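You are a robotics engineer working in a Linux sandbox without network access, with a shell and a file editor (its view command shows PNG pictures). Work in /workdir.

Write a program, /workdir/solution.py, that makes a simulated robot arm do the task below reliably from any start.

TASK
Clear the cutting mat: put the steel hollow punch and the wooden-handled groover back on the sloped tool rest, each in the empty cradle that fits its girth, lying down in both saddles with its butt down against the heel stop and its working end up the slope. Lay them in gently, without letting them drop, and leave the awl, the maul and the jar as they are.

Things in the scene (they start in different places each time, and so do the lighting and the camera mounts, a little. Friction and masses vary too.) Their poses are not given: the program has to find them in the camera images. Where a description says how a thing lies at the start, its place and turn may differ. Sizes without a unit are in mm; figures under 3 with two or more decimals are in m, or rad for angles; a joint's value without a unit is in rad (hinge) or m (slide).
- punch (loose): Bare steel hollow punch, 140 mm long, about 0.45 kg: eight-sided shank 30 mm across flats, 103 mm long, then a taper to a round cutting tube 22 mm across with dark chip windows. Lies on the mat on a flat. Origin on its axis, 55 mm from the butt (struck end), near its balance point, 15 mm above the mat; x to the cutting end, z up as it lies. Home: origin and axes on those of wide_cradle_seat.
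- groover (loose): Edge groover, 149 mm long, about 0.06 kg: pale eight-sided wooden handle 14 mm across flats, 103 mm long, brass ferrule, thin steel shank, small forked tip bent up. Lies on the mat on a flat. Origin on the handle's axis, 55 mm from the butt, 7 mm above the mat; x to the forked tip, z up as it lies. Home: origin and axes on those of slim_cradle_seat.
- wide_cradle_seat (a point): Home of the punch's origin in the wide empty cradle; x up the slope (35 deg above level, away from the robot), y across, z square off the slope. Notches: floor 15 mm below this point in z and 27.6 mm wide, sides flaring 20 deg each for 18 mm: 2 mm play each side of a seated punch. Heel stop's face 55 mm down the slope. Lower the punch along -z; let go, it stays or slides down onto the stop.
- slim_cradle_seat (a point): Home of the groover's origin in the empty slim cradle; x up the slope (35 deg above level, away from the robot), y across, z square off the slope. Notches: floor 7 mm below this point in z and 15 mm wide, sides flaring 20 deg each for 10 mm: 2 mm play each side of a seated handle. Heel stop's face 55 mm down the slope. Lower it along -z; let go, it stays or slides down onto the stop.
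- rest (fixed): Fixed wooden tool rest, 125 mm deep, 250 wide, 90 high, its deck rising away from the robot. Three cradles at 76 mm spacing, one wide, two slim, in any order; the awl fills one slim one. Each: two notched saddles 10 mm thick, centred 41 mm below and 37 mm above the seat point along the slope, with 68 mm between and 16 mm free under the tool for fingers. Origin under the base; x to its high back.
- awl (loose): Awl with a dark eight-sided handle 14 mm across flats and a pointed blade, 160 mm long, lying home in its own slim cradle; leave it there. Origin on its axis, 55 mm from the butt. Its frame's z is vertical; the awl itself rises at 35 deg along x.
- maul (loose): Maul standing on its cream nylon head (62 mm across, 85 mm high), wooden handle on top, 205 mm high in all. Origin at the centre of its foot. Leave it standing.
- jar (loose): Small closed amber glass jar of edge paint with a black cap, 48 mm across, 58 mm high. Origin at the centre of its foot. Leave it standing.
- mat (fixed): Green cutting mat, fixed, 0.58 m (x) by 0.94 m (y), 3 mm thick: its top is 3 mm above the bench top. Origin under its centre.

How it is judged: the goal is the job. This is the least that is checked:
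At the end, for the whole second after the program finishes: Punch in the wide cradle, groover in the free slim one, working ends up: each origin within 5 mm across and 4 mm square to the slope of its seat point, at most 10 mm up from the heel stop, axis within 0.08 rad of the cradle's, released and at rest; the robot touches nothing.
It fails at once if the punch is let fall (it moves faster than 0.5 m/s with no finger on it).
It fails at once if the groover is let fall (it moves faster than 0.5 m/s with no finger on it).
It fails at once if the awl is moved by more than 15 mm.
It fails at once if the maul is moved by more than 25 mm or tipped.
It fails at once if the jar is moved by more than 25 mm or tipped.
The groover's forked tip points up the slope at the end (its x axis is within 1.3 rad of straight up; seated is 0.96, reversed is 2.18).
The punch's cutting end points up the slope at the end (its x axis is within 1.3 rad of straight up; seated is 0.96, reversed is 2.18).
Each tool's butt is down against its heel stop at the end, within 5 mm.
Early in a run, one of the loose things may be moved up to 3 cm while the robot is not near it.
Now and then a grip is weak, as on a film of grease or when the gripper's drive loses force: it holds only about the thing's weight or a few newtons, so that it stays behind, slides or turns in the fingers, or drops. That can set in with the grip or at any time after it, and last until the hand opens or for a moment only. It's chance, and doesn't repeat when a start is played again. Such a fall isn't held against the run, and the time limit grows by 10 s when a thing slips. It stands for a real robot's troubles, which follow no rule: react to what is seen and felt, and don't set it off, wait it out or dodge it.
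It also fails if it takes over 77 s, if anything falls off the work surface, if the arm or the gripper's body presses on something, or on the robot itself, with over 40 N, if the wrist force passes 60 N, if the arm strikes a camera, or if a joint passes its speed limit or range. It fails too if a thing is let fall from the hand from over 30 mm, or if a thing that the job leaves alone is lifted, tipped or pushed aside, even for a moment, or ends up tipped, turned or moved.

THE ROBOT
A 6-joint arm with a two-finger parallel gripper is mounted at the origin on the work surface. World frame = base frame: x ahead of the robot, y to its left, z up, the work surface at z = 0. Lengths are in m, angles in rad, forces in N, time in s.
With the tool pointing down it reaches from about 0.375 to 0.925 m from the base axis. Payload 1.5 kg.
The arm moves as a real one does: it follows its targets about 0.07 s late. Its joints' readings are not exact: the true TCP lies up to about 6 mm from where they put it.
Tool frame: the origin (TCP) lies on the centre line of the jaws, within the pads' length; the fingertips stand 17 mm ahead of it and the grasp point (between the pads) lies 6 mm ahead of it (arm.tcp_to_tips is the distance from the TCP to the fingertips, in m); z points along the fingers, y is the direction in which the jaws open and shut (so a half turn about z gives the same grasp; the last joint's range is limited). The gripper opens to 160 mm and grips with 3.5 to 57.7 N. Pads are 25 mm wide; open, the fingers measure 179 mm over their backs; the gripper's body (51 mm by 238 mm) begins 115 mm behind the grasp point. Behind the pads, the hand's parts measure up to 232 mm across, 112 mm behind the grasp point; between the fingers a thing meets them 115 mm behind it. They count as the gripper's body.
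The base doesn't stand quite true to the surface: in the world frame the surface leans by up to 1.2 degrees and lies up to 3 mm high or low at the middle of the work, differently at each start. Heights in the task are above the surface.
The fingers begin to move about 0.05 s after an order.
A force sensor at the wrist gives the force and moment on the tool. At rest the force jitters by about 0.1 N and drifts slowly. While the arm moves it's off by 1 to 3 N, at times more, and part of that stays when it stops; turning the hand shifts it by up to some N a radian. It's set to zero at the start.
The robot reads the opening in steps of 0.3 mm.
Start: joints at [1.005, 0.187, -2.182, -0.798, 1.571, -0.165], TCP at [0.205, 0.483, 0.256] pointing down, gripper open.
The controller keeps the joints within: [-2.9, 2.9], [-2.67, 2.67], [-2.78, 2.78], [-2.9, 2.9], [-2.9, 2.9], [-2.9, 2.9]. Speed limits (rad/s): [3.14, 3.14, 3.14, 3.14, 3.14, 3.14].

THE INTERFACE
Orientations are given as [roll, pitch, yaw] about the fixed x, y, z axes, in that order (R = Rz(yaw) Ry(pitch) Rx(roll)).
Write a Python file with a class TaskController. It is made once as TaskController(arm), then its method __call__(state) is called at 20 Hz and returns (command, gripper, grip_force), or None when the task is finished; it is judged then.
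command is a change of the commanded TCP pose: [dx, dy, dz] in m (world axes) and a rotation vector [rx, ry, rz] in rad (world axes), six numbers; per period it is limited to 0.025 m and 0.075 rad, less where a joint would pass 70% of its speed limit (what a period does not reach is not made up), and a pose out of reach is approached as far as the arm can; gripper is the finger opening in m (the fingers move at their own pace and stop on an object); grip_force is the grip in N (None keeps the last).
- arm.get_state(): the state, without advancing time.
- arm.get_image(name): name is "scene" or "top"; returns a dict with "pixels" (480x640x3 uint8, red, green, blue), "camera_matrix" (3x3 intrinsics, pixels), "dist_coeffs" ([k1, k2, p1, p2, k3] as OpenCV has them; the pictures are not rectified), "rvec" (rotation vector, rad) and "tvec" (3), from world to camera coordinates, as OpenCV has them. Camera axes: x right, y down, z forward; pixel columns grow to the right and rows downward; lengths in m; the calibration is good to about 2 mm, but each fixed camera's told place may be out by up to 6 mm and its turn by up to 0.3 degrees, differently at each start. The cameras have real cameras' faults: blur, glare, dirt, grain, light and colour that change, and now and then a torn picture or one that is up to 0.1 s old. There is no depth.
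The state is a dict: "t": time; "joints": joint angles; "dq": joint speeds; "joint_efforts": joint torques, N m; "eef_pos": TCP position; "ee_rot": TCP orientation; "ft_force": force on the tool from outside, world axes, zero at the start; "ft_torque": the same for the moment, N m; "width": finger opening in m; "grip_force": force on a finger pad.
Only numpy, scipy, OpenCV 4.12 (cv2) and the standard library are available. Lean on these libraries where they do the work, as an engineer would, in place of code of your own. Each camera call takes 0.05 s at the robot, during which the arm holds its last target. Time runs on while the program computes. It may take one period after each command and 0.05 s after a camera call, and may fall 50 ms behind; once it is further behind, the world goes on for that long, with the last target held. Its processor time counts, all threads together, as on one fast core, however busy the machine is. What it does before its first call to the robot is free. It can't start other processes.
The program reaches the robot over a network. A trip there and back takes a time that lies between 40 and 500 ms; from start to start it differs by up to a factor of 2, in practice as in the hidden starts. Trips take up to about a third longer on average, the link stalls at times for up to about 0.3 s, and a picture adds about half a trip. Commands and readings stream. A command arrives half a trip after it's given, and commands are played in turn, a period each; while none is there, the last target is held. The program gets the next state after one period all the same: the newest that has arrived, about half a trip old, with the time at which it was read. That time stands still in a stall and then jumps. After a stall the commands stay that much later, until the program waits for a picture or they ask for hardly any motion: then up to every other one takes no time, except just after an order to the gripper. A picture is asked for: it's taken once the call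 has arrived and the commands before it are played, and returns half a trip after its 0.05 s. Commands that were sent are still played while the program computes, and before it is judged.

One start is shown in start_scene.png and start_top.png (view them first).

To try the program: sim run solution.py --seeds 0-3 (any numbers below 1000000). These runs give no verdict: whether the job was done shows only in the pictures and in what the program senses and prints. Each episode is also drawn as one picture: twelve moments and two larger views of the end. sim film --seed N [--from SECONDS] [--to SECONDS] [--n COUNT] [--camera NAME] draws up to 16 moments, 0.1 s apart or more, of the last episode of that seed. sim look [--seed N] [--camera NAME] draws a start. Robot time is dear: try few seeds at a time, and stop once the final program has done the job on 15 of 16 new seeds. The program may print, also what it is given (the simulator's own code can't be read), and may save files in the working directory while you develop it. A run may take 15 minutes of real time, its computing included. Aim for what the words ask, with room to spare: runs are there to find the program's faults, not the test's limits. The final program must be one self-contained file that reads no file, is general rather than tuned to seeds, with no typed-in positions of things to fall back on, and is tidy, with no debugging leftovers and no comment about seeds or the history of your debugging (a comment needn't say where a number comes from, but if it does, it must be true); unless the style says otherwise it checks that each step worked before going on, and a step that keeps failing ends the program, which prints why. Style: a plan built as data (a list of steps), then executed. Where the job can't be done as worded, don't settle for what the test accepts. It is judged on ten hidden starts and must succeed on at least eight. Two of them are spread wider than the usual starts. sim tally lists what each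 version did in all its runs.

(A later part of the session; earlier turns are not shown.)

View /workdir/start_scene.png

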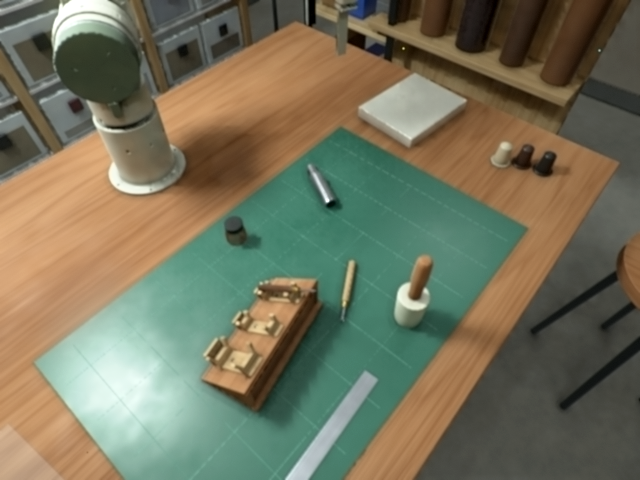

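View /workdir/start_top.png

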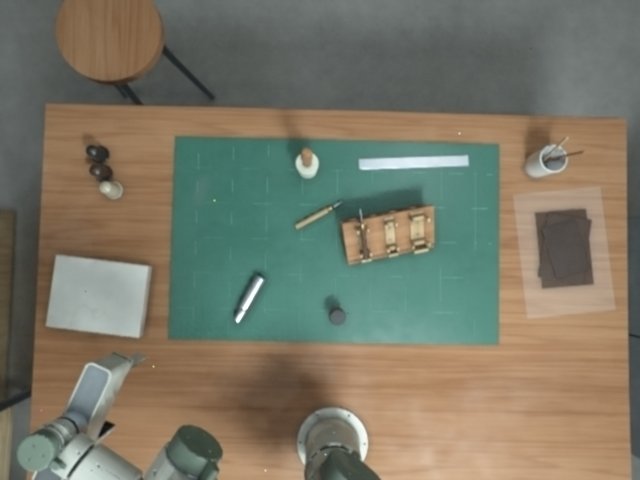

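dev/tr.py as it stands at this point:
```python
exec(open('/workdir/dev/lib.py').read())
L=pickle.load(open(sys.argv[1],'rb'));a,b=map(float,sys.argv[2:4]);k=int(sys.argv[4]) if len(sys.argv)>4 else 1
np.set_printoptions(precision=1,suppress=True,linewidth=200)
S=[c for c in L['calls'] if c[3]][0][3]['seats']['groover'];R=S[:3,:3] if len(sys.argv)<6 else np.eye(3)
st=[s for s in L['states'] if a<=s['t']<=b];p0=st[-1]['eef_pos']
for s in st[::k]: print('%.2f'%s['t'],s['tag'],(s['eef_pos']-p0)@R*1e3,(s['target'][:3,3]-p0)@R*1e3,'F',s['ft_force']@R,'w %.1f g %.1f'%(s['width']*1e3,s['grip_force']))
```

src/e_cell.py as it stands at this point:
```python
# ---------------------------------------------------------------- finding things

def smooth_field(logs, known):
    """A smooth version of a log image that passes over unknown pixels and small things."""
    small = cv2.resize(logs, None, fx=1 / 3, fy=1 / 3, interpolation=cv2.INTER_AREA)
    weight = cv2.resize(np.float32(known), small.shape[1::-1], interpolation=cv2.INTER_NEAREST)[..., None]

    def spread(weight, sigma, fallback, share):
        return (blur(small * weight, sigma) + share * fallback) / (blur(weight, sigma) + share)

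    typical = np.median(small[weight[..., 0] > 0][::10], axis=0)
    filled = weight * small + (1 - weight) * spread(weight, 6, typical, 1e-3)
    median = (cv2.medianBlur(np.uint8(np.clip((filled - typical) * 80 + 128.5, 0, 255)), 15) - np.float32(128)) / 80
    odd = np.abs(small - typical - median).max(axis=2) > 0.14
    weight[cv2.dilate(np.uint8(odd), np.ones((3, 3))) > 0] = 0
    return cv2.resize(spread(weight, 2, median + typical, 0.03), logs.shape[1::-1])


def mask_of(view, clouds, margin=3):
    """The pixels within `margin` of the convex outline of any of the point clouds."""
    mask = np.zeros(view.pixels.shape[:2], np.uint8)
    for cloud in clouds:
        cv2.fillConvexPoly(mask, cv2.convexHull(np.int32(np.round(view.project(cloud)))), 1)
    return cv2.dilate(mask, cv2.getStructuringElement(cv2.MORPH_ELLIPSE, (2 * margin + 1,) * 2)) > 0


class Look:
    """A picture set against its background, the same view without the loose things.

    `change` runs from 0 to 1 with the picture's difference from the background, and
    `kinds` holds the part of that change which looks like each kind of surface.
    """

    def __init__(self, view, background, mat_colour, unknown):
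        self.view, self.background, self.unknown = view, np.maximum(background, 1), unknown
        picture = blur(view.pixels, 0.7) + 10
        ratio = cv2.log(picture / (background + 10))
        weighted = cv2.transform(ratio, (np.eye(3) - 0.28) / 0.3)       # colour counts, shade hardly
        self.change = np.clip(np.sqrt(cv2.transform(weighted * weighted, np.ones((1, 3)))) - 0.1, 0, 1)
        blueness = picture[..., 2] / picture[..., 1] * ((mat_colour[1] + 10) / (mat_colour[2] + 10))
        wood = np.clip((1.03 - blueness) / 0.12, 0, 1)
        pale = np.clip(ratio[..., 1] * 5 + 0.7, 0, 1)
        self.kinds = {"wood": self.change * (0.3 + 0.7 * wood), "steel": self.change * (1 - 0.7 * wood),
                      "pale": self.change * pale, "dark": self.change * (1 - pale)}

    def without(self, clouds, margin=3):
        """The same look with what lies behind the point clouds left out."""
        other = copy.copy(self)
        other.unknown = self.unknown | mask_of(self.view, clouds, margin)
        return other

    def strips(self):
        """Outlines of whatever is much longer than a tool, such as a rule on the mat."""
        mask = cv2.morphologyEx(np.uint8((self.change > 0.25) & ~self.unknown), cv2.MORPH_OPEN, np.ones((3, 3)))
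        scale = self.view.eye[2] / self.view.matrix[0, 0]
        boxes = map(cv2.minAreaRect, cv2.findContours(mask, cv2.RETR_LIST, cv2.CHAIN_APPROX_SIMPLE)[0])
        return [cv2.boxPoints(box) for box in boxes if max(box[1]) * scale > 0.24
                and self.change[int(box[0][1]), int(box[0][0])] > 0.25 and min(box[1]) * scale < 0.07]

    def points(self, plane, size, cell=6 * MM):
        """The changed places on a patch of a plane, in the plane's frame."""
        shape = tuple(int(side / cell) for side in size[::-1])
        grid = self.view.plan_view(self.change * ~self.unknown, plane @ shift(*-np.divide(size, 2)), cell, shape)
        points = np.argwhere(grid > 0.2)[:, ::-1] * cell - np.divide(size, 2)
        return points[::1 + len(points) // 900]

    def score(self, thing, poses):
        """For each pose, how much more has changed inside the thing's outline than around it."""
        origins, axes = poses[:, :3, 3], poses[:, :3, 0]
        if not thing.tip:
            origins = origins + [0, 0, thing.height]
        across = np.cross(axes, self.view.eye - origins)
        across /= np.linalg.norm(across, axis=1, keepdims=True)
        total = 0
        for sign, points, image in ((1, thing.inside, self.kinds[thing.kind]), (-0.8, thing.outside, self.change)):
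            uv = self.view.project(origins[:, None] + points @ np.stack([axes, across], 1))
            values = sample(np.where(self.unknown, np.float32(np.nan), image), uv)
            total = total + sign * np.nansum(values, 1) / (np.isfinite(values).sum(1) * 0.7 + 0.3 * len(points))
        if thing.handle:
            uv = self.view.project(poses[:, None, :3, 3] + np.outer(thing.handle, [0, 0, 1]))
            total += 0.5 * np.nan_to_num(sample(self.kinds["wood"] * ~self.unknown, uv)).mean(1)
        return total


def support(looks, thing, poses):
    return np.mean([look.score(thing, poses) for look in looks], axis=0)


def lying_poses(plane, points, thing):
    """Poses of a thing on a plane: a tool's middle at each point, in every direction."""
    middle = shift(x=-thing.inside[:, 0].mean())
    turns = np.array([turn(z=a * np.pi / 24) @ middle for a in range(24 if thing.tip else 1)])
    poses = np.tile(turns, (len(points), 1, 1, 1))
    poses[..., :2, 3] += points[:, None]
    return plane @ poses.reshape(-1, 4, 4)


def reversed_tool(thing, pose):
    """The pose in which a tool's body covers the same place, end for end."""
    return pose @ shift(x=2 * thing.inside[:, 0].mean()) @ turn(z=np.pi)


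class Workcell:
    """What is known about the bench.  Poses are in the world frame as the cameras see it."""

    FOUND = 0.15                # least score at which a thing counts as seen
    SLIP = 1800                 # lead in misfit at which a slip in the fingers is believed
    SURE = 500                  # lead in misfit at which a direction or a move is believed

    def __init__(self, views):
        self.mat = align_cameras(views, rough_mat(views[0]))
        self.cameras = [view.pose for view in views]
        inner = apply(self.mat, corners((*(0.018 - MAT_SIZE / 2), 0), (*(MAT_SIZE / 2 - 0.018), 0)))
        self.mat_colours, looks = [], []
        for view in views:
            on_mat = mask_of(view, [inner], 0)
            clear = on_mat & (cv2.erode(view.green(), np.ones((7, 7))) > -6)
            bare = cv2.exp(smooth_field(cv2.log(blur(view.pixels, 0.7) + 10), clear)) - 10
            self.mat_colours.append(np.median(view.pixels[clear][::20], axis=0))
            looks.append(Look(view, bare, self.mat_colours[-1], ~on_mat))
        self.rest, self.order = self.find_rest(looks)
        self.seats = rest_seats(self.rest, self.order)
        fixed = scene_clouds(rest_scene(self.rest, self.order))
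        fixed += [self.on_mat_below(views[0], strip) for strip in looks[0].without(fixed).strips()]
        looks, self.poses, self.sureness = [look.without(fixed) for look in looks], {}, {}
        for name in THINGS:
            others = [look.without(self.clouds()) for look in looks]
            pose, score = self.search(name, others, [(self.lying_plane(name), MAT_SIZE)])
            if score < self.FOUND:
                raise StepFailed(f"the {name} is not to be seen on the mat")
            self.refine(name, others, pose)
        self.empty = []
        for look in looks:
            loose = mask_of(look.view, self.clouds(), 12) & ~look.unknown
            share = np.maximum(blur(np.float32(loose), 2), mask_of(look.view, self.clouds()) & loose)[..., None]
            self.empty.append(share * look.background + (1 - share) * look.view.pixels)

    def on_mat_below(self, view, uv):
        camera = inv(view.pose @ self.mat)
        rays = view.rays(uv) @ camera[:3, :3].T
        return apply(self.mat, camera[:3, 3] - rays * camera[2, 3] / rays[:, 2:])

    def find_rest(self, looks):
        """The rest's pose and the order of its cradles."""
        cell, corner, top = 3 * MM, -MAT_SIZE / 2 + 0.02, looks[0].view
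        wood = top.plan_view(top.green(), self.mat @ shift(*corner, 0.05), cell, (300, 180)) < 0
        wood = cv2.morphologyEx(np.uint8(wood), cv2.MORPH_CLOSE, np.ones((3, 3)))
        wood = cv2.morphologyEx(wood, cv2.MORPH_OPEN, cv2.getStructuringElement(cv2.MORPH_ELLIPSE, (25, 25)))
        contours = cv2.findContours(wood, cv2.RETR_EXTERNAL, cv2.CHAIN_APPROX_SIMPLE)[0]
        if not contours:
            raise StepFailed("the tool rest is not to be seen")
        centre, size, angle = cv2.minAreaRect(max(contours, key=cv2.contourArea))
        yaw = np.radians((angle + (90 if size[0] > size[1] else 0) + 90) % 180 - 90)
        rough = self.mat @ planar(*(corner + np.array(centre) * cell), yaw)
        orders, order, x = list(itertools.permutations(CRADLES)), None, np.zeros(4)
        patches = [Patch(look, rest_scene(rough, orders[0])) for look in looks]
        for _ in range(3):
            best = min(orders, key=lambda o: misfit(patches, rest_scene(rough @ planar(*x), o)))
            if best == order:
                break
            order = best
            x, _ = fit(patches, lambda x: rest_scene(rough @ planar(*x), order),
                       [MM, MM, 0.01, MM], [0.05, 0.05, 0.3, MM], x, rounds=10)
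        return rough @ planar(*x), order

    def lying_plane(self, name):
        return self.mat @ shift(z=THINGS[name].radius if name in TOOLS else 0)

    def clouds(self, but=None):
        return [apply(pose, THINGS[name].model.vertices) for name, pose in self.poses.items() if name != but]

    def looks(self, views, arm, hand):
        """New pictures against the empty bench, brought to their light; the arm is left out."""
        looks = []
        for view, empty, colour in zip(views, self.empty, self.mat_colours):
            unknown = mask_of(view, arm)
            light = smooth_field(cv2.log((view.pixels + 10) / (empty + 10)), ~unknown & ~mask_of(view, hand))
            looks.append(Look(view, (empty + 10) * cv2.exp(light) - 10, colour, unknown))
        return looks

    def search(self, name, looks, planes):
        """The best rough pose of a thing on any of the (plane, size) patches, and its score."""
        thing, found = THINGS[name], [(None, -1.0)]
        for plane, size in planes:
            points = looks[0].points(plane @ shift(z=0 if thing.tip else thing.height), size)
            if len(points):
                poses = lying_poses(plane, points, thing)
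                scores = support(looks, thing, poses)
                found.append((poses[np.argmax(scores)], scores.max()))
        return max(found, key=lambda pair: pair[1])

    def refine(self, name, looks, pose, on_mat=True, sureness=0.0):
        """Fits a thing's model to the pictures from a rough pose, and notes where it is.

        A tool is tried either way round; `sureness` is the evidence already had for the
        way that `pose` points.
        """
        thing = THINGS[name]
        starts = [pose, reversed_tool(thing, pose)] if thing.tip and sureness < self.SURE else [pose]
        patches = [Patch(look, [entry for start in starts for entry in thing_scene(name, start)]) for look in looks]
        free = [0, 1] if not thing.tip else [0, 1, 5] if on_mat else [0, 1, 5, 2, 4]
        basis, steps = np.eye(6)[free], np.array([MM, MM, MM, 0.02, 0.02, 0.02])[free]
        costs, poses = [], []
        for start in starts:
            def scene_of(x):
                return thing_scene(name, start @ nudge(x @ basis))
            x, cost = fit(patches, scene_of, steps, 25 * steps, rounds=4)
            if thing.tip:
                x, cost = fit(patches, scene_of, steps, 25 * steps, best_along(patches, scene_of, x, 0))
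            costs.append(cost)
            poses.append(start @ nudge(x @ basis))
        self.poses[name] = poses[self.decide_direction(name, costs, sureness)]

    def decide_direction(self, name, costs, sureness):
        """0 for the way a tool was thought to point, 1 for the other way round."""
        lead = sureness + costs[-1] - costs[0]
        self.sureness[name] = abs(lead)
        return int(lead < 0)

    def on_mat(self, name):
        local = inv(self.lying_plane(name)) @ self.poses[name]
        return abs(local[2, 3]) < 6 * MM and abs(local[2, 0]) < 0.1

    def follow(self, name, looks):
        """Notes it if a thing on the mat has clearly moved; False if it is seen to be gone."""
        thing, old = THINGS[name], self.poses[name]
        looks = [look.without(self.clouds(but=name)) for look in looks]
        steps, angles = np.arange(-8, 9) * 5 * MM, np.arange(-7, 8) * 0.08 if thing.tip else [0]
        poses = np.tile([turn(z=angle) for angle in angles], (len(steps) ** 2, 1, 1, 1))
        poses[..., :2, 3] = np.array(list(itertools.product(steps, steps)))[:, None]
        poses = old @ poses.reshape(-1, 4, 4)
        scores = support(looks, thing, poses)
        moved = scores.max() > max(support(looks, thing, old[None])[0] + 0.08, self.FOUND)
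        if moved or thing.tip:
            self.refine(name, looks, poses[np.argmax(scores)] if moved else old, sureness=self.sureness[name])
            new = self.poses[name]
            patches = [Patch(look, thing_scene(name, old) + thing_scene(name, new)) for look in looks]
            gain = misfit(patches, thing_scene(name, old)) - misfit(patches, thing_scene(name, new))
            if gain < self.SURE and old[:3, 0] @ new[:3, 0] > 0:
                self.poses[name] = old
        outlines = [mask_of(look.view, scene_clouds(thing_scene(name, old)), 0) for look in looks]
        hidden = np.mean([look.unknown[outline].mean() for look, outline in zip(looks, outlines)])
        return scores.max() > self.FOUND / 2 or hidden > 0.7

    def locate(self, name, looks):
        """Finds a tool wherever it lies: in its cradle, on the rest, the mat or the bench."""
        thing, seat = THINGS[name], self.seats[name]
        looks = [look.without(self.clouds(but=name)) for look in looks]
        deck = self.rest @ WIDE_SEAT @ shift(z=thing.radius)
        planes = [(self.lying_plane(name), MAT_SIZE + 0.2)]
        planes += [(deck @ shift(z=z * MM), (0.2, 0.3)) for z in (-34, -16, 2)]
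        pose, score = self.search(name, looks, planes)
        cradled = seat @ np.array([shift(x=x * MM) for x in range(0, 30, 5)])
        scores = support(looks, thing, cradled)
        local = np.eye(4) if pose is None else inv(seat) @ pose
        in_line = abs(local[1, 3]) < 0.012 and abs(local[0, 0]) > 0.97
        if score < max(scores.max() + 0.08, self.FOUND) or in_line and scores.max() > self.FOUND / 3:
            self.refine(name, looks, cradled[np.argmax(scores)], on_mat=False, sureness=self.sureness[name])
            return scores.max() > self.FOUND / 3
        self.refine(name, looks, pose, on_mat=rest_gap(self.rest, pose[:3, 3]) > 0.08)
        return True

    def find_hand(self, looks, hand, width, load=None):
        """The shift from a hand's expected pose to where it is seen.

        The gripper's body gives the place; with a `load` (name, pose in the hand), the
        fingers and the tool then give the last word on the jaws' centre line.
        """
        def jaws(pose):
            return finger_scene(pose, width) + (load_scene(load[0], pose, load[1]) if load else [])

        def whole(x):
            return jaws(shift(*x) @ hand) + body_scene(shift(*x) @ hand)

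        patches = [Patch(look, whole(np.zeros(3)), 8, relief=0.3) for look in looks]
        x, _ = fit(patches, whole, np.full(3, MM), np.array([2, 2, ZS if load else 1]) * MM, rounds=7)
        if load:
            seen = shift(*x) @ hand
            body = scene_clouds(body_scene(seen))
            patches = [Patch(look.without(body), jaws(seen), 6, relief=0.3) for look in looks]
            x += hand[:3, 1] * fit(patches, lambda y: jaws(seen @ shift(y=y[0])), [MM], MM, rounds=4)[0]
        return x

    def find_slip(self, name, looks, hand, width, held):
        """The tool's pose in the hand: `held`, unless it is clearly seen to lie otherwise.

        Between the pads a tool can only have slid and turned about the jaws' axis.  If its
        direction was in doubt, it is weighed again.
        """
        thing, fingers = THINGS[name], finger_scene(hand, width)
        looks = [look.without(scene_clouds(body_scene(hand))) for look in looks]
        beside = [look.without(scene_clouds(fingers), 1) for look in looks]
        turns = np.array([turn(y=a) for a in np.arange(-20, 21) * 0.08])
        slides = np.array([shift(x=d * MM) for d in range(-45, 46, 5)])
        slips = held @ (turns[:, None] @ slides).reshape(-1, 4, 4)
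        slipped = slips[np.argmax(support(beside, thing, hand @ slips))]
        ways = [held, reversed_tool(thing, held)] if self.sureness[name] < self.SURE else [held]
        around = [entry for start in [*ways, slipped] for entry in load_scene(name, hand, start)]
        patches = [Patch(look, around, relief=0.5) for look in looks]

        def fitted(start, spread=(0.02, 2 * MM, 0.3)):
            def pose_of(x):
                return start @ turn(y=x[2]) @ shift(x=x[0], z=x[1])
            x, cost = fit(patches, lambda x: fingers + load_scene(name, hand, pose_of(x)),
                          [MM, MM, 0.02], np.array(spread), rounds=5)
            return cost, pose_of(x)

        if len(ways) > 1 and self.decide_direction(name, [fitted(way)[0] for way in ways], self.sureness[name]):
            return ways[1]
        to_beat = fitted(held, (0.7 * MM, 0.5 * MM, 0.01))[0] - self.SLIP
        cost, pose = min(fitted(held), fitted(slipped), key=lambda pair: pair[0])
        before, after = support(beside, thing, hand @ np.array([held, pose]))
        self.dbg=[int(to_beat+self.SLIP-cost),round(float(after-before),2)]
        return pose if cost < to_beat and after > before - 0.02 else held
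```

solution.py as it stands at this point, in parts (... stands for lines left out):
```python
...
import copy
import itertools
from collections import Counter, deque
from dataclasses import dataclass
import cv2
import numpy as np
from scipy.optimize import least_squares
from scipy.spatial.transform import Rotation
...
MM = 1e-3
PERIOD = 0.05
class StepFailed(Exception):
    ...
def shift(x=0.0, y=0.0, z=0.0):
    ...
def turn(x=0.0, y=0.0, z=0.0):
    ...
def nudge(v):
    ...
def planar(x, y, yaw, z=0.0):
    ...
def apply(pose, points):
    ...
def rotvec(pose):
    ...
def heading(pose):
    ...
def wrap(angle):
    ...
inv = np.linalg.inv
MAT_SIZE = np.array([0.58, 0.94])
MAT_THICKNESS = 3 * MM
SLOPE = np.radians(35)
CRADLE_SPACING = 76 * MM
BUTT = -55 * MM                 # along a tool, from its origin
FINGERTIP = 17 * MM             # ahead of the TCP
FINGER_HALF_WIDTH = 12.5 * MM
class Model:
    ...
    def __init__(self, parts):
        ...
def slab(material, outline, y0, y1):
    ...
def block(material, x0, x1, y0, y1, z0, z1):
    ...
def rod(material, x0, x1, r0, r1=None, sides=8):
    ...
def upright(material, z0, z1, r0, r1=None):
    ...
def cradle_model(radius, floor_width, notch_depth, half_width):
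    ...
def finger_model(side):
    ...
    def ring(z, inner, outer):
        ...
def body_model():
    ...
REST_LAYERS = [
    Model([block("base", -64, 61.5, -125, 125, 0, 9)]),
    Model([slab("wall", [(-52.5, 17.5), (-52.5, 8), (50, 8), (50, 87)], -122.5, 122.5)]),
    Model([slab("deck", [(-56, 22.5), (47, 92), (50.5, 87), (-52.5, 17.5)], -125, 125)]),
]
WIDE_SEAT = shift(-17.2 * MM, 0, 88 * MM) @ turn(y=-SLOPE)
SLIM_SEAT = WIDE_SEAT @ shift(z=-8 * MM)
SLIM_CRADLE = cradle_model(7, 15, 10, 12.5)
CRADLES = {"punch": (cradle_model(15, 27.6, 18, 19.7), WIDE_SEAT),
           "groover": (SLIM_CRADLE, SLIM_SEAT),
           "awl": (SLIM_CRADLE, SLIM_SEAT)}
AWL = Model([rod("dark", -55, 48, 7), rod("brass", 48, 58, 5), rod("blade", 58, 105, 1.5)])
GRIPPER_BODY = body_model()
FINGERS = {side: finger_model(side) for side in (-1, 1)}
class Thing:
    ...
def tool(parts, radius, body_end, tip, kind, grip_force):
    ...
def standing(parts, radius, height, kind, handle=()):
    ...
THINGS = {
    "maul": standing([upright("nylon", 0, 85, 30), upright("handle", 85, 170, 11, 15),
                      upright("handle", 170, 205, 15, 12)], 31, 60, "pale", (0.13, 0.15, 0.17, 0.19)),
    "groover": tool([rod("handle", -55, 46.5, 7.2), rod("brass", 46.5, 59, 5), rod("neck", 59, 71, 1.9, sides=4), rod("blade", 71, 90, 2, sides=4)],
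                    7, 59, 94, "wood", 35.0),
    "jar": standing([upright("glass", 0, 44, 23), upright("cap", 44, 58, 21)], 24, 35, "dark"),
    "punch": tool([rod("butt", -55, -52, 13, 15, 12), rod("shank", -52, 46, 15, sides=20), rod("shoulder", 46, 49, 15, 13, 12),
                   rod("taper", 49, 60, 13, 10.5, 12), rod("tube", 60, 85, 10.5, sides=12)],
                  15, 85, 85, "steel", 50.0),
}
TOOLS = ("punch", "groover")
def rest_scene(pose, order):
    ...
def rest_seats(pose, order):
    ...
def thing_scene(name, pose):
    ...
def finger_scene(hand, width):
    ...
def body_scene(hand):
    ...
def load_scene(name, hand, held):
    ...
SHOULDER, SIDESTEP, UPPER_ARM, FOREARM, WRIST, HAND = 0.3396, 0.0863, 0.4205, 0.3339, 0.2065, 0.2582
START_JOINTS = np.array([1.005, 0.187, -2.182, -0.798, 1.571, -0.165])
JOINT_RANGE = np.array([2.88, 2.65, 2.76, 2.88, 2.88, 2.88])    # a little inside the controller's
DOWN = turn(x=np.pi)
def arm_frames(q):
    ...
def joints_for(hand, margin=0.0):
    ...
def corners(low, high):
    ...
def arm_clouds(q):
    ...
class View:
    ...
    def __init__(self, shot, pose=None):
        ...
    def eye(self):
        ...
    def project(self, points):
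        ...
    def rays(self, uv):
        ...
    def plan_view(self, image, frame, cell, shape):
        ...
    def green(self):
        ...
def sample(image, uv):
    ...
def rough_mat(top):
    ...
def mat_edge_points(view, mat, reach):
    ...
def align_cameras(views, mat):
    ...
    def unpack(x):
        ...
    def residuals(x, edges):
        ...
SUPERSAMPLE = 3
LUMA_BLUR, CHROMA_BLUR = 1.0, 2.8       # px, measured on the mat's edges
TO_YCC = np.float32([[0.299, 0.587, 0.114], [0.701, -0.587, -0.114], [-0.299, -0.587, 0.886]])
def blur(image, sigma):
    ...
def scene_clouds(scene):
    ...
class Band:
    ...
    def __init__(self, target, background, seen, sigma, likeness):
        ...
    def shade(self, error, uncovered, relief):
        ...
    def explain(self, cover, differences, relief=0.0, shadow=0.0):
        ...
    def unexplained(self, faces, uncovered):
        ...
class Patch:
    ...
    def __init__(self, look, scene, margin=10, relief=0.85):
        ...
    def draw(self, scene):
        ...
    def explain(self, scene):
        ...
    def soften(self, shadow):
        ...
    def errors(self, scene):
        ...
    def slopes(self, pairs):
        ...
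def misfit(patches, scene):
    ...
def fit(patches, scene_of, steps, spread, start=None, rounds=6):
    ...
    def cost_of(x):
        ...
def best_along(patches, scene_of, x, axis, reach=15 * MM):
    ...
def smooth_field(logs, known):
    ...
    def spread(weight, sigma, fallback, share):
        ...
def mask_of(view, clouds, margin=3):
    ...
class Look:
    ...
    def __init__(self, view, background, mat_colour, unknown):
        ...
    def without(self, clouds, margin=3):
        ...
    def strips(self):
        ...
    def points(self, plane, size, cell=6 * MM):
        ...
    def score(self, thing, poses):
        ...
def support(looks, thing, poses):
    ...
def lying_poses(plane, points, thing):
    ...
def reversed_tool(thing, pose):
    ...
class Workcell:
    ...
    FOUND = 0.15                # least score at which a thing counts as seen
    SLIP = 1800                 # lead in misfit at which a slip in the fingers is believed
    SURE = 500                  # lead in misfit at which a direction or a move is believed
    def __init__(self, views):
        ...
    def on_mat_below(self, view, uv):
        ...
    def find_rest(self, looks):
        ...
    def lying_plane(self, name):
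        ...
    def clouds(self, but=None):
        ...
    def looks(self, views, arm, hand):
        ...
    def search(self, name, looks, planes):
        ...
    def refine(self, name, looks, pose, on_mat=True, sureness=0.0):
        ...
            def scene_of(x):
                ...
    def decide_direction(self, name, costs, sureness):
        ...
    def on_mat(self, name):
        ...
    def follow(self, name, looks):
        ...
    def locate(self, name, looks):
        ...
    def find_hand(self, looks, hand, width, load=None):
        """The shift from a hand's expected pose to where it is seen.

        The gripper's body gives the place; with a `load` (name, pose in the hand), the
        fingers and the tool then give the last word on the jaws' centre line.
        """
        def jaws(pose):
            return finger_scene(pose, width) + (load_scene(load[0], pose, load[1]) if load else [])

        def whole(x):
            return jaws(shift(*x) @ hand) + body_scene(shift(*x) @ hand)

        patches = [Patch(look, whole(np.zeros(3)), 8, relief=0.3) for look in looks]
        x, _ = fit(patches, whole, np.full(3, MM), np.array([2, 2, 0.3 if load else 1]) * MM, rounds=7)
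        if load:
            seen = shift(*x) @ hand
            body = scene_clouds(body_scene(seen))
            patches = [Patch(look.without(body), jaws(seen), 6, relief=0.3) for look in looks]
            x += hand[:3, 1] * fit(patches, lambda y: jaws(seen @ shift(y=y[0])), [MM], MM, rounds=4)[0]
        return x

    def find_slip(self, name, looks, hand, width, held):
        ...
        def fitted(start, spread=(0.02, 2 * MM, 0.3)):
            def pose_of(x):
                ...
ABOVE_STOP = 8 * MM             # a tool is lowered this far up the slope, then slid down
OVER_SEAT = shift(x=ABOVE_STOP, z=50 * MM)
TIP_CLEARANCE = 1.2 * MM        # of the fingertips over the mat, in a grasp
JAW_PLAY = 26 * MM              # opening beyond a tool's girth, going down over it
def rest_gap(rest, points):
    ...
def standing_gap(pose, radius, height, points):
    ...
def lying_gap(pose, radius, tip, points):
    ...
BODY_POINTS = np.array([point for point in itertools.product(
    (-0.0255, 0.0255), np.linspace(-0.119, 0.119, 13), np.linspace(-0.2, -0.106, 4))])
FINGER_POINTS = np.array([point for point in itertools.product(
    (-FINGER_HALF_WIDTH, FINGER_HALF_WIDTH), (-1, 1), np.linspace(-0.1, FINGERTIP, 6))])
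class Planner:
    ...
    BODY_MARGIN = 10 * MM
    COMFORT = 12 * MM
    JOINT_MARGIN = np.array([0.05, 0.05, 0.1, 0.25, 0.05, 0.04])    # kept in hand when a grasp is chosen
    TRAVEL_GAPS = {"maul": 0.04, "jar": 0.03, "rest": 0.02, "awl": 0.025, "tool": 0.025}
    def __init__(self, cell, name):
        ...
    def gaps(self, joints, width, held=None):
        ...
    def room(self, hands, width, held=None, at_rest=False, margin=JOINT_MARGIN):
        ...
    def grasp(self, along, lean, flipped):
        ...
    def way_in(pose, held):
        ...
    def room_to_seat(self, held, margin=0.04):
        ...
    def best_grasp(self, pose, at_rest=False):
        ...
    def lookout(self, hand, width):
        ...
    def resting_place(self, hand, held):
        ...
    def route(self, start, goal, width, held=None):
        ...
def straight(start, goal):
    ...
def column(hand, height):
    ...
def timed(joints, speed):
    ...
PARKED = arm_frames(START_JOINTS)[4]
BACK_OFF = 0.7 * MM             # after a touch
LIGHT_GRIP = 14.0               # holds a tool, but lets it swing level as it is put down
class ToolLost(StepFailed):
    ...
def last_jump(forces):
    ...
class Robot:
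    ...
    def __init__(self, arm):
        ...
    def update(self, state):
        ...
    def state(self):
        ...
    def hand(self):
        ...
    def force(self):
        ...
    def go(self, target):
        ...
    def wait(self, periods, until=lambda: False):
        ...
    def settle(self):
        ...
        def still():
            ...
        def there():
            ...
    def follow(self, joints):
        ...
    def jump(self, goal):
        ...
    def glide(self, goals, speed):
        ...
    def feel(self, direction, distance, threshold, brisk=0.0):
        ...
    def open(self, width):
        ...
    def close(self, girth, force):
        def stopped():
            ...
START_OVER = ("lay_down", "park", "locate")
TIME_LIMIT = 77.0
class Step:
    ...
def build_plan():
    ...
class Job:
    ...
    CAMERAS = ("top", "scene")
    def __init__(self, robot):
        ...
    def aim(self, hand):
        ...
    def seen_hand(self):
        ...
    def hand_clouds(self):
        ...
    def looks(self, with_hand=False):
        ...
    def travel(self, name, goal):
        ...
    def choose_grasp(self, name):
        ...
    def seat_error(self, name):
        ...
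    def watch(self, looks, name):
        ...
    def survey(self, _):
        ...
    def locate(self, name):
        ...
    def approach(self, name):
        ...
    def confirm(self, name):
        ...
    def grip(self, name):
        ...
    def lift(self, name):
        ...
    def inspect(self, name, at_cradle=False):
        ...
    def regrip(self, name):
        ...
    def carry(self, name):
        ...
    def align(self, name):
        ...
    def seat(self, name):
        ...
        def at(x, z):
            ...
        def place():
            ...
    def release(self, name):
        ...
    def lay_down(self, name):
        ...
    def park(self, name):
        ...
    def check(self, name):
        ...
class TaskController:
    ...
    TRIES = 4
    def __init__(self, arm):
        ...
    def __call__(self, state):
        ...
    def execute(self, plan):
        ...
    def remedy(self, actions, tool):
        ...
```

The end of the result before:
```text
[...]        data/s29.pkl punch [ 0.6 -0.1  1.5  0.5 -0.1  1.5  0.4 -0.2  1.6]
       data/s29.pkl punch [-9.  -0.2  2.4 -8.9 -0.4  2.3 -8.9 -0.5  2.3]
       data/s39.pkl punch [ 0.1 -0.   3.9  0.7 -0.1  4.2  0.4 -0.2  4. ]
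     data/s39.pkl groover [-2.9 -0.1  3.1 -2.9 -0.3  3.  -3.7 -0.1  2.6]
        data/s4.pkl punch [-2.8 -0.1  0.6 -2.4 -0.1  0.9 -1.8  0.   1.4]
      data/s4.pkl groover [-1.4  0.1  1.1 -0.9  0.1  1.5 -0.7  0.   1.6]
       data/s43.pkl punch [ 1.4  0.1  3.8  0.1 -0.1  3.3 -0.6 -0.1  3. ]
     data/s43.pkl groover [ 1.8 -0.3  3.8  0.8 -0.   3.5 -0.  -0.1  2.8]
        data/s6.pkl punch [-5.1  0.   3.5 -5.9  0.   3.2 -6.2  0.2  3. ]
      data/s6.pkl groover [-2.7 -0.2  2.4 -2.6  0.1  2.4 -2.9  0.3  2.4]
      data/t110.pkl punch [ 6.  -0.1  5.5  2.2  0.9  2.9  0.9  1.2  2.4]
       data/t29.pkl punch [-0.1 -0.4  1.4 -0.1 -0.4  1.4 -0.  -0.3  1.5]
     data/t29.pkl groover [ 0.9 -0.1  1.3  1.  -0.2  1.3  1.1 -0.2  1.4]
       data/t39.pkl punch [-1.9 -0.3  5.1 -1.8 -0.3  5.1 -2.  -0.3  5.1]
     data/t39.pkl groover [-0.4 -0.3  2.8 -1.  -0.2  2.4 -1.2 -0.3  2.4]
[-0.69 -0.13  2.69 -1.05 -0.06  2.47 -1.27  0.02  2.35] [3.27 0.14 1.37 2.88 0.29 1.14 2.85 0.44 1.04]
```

```bash
cd /workdir && export OPENBLAS_NUM_THREADS=1; python - <<'E'
exec(open('dev/sub.py').read())
sub('src/e_cell.py',[("ZS if load","0.3 if load")])
E
python dev/tr.py data/t39.pkl 34 45 8 w; python dev/tr.py data/t110.pkl 56.8 64 8 w
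```

View /workdir/pics/film_21_39.png

```text
34.04 lay_down [ 13.4 -15.5   9.1] [ 13.3 -15.6   9.7] F [-1.6 -1.4 -1.3] w 13.1 g 34.9
34.80 lay_down [ 13.7 -16.4  21.3] [ 11.8 -13.3  38.6] F [-1.9 -1.4 -2.3] w 13.1 g 34.9
35.21 lay_down [ 10.9 -12.1  38. ] [ 8.4 -8.5 33.7] F [-0.8 -2.4 -0.8] w 13.1 g 34.9
35.60 lay_down [ 6.9 -7.3 33. ] [ 4.5 -4.  29.7] F [-1.  -1.6 -0.1] w 13.1 g 34.9
35.98 lay_down [ 2.9 -3.  29.6] [ 0.4  0.1 27. ] F [-0.7 -2.2 -1. ] w 13.1 g 34.9
36.41 lay_down [-1.6  1.5 27.2] [-3.9  4.1 25.6] F [ 0.1 -2.4 -0.6] w 13.1 g 34.9
36.79 lay_down [-5.8  5.3 26.3] [-8.3  7.9 25.4] F [ 0.  -1.4  0.4] w 13.1 g 34.9
37.20 lay_down [-10.4   9.3  26.6] [-12.8  11.6  26.5] F [ 0.8 -0.3  0.1] w 13.1 g 34.9
37.60 lay_down [-14.9  13.   28.1] [-17.3  15.2  28.9] F [ 0.3  0.4 -0.4] w 13.1 g 34.9
38.01 lay_down [-19.5  16.8  31. ] [-21.7  18.9  32.6] F [ 0.3  0.2 -1. ] w 13.1 g 34.9
38.40 lay_down [-23.9  20.6  35. ] [-26.1  22.8  37.6] F [-1.   0.5 -0.9] w 13.1 g 34.9
38.81 lay_down [-27.1  25.1  38.4] [-27.6  25.6 -13.1] F [-1.5  0.2  0.8] w 13.1 g 34.9
39.20 lay_down [-30.3  25.4 -38.7] [-28.8  25.4 -37.6] F [-1.7 -0.5 -3.3] w 13.1 g 34.9
39.60 lay_down [-27.4  25.8 -48.1] [-28.8  25.4 -74.5] F [-1.5 -0.1 -0.4] w 13.1 g 34.9
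40.00 lay_down [-28.8  25.4 -80.9] [-28.9  25.4 -80.7] F [-1.3 -0.2 -1.4] w 13.1 g 34.9
40.40 lay_down [-28.5  25.6 -80.3] [-28.8  25.4 -85.2] F [-1.5 -0.3 -0.9] w 13.7 g 14.0
40.81 lay_down [-28.5  25.5 -88.3] [-28.7  25.5 -92.4] F [-1.4 -0.2 -1.1] w 13.7 g 14.0
41.21 lay_down [-28.4  25.7 -95.5] [-28.6  25.6 -99.6] F [-1.6 -0.1 -1.3] w 13.7 g 14.0
41.61 lay_down [-28.3  25.7 -99.8] [ -28.5   25.6 -101.5] F [-1.4 -0.2 -1.1] w 13.7 g 14.0
42.01 lay_down [ -28.3   25.7 -102.6] [ -28.5   25.7 -104.1] F [-1.4 -0.2 -1.2] w 13.7 g 14.0
42.39 lay_down [ -28.3   25.8 -105.1] [ -28.5   25.7 -106.7] F [-1.5 -0.1 -1.1] w 13.7 g 14.0
42.80 lay_down [ -27.3   25.4 -105.6] [ -28.5   25.7 -104.9] F [-3.   0.3  7. ] w 13.7 g 14.0
43.20 lay_down [ -28.4   26.  -105.3] [ -28.5   25.7 -104.9] F [-1.5 -0.3 -0.7] w 15.9 g 0.0
43.60 lay_down [ -28.4   25.8 -104.6] [-28.   25.8 -83.7] F [-1.7 -0.3 -1.1] w 39.9 g 0.0
43.99 lay_down [-27.6  25.9 -55.2] [-28.5  25.7 -44.9] F [-1.2  0.3  0.3] w 39.9 g 0.0
44.40 approach [-29.1  26.5 -48. ] [-10.1  19.2 -40.1] F [-2.7  0.5 -1.4] w 39.9 g 0.0
44.80 approach [ -1.9  10.5 -27.3] [0.  0.2 2.3] F [-1.1 -0.4 -1.1] w 39.9 g 0.0
56.83 lay_down [170.3 180.2  19.7] [169.1 180.1  19. ] F [ 0.6 -1.4  0. ] w 29.9 g 14.0
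57.23 lay_down [169.8 180.4  20.3] [154.6 179.9  39.2] F [ 3.9 -1.8 -2.6] w 29.9 g 14.0
57.63 lay_down [147.  181.1  43.5] [145.6 180.   51.2] F [-5.1 -0.9 -4.9] w 29.9 g 14.0
58.27 lay_down [143.3 179.4  50.1] [108.2 113.3  49.2] F [-4.5  1.2 -6. ] w 29.9 g 14.0
58.67 lay_down [74.  70.5 47.7] [ 5.2  4.2 37.7] F [-2.  -2.7 -5.1] w 29.9 g 14.0
59.05 lay_down [-0.6 -1.  18.8] [-1.9 -0.8  5.2] F [-5.9 -1.9 -7. ] w 29.9 g 14.0
59.47 lay_down [ 0.7 -2.3  3.1] [ -1.8  -0.9 -28.8] F [-3.8 -0.8 -3.2] w 29.9 g 14.0
59.86 lay_down [ -2.3  -0.1 -37.2] [ -1.9  -0.8 -39.1] F [-4.5 -1.2 -5.5] w 29.9 g 14.0
60.25 lay_down [ -1.4  -1.  -39. ] [ -1.9  -0.8 -41.8] F [-4.3 -1.2 -4.4] w 29.9 g 14.0
60.67 lay_down [ -1.7  -0.7 -43.7] [ -1.8  -0.8 -48. ] F [-4.4 -0.8 -5.1] w 29.9 g 14.0
61.05 lay_down [ -1.7  -0.6 -49.8] [ -1.6  -0.8 -54.6] F [-4.2 -0.8 -4.5] w 29.9 g 14.0
61.47 lay_down [ -1.9  -0.5 -56.8] [ -1.6  -0.8 -58. ] F [-4.  -1.  -4.7] w 29.9 g 14.0
61.87 lay_down [ -1.2  -1.  -58.1] [ -1.5  -0.8 -60. ] F [-4.2  0.1 -0.6] w 29.9 g 14.0
62.27 lay_down [ -0.9  -1.7 -58.4] [ -1.6  -0.8 -57.8] F [-4.1 -2.  -2.3] w 29.9 g 14.0
62.67 lay_down [ -0.6  -1.8 -57. ] [ -1.6  -0.8 -57.8] F [-3.9 -1.1  1.2] w 45.5 g 0.0
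63.07 lay_down [ -1.4  -1.  -57.2] [ -1.3  -1.  -27.9] F [-4.4 -1.1  0.6] w 56.1 g 0.0
63.47 approach [-0.8 -1.3 -9.4] [-1.6 -0.8  2.1] F [-4.5 -1.2  1.8] w 56.1 g 0.0
63.86 approach [0.1 0.2 1.1] [-4.  -3.1 11. ] F [-3.  -0.8  0.5] w 56.1 g 0.0
```

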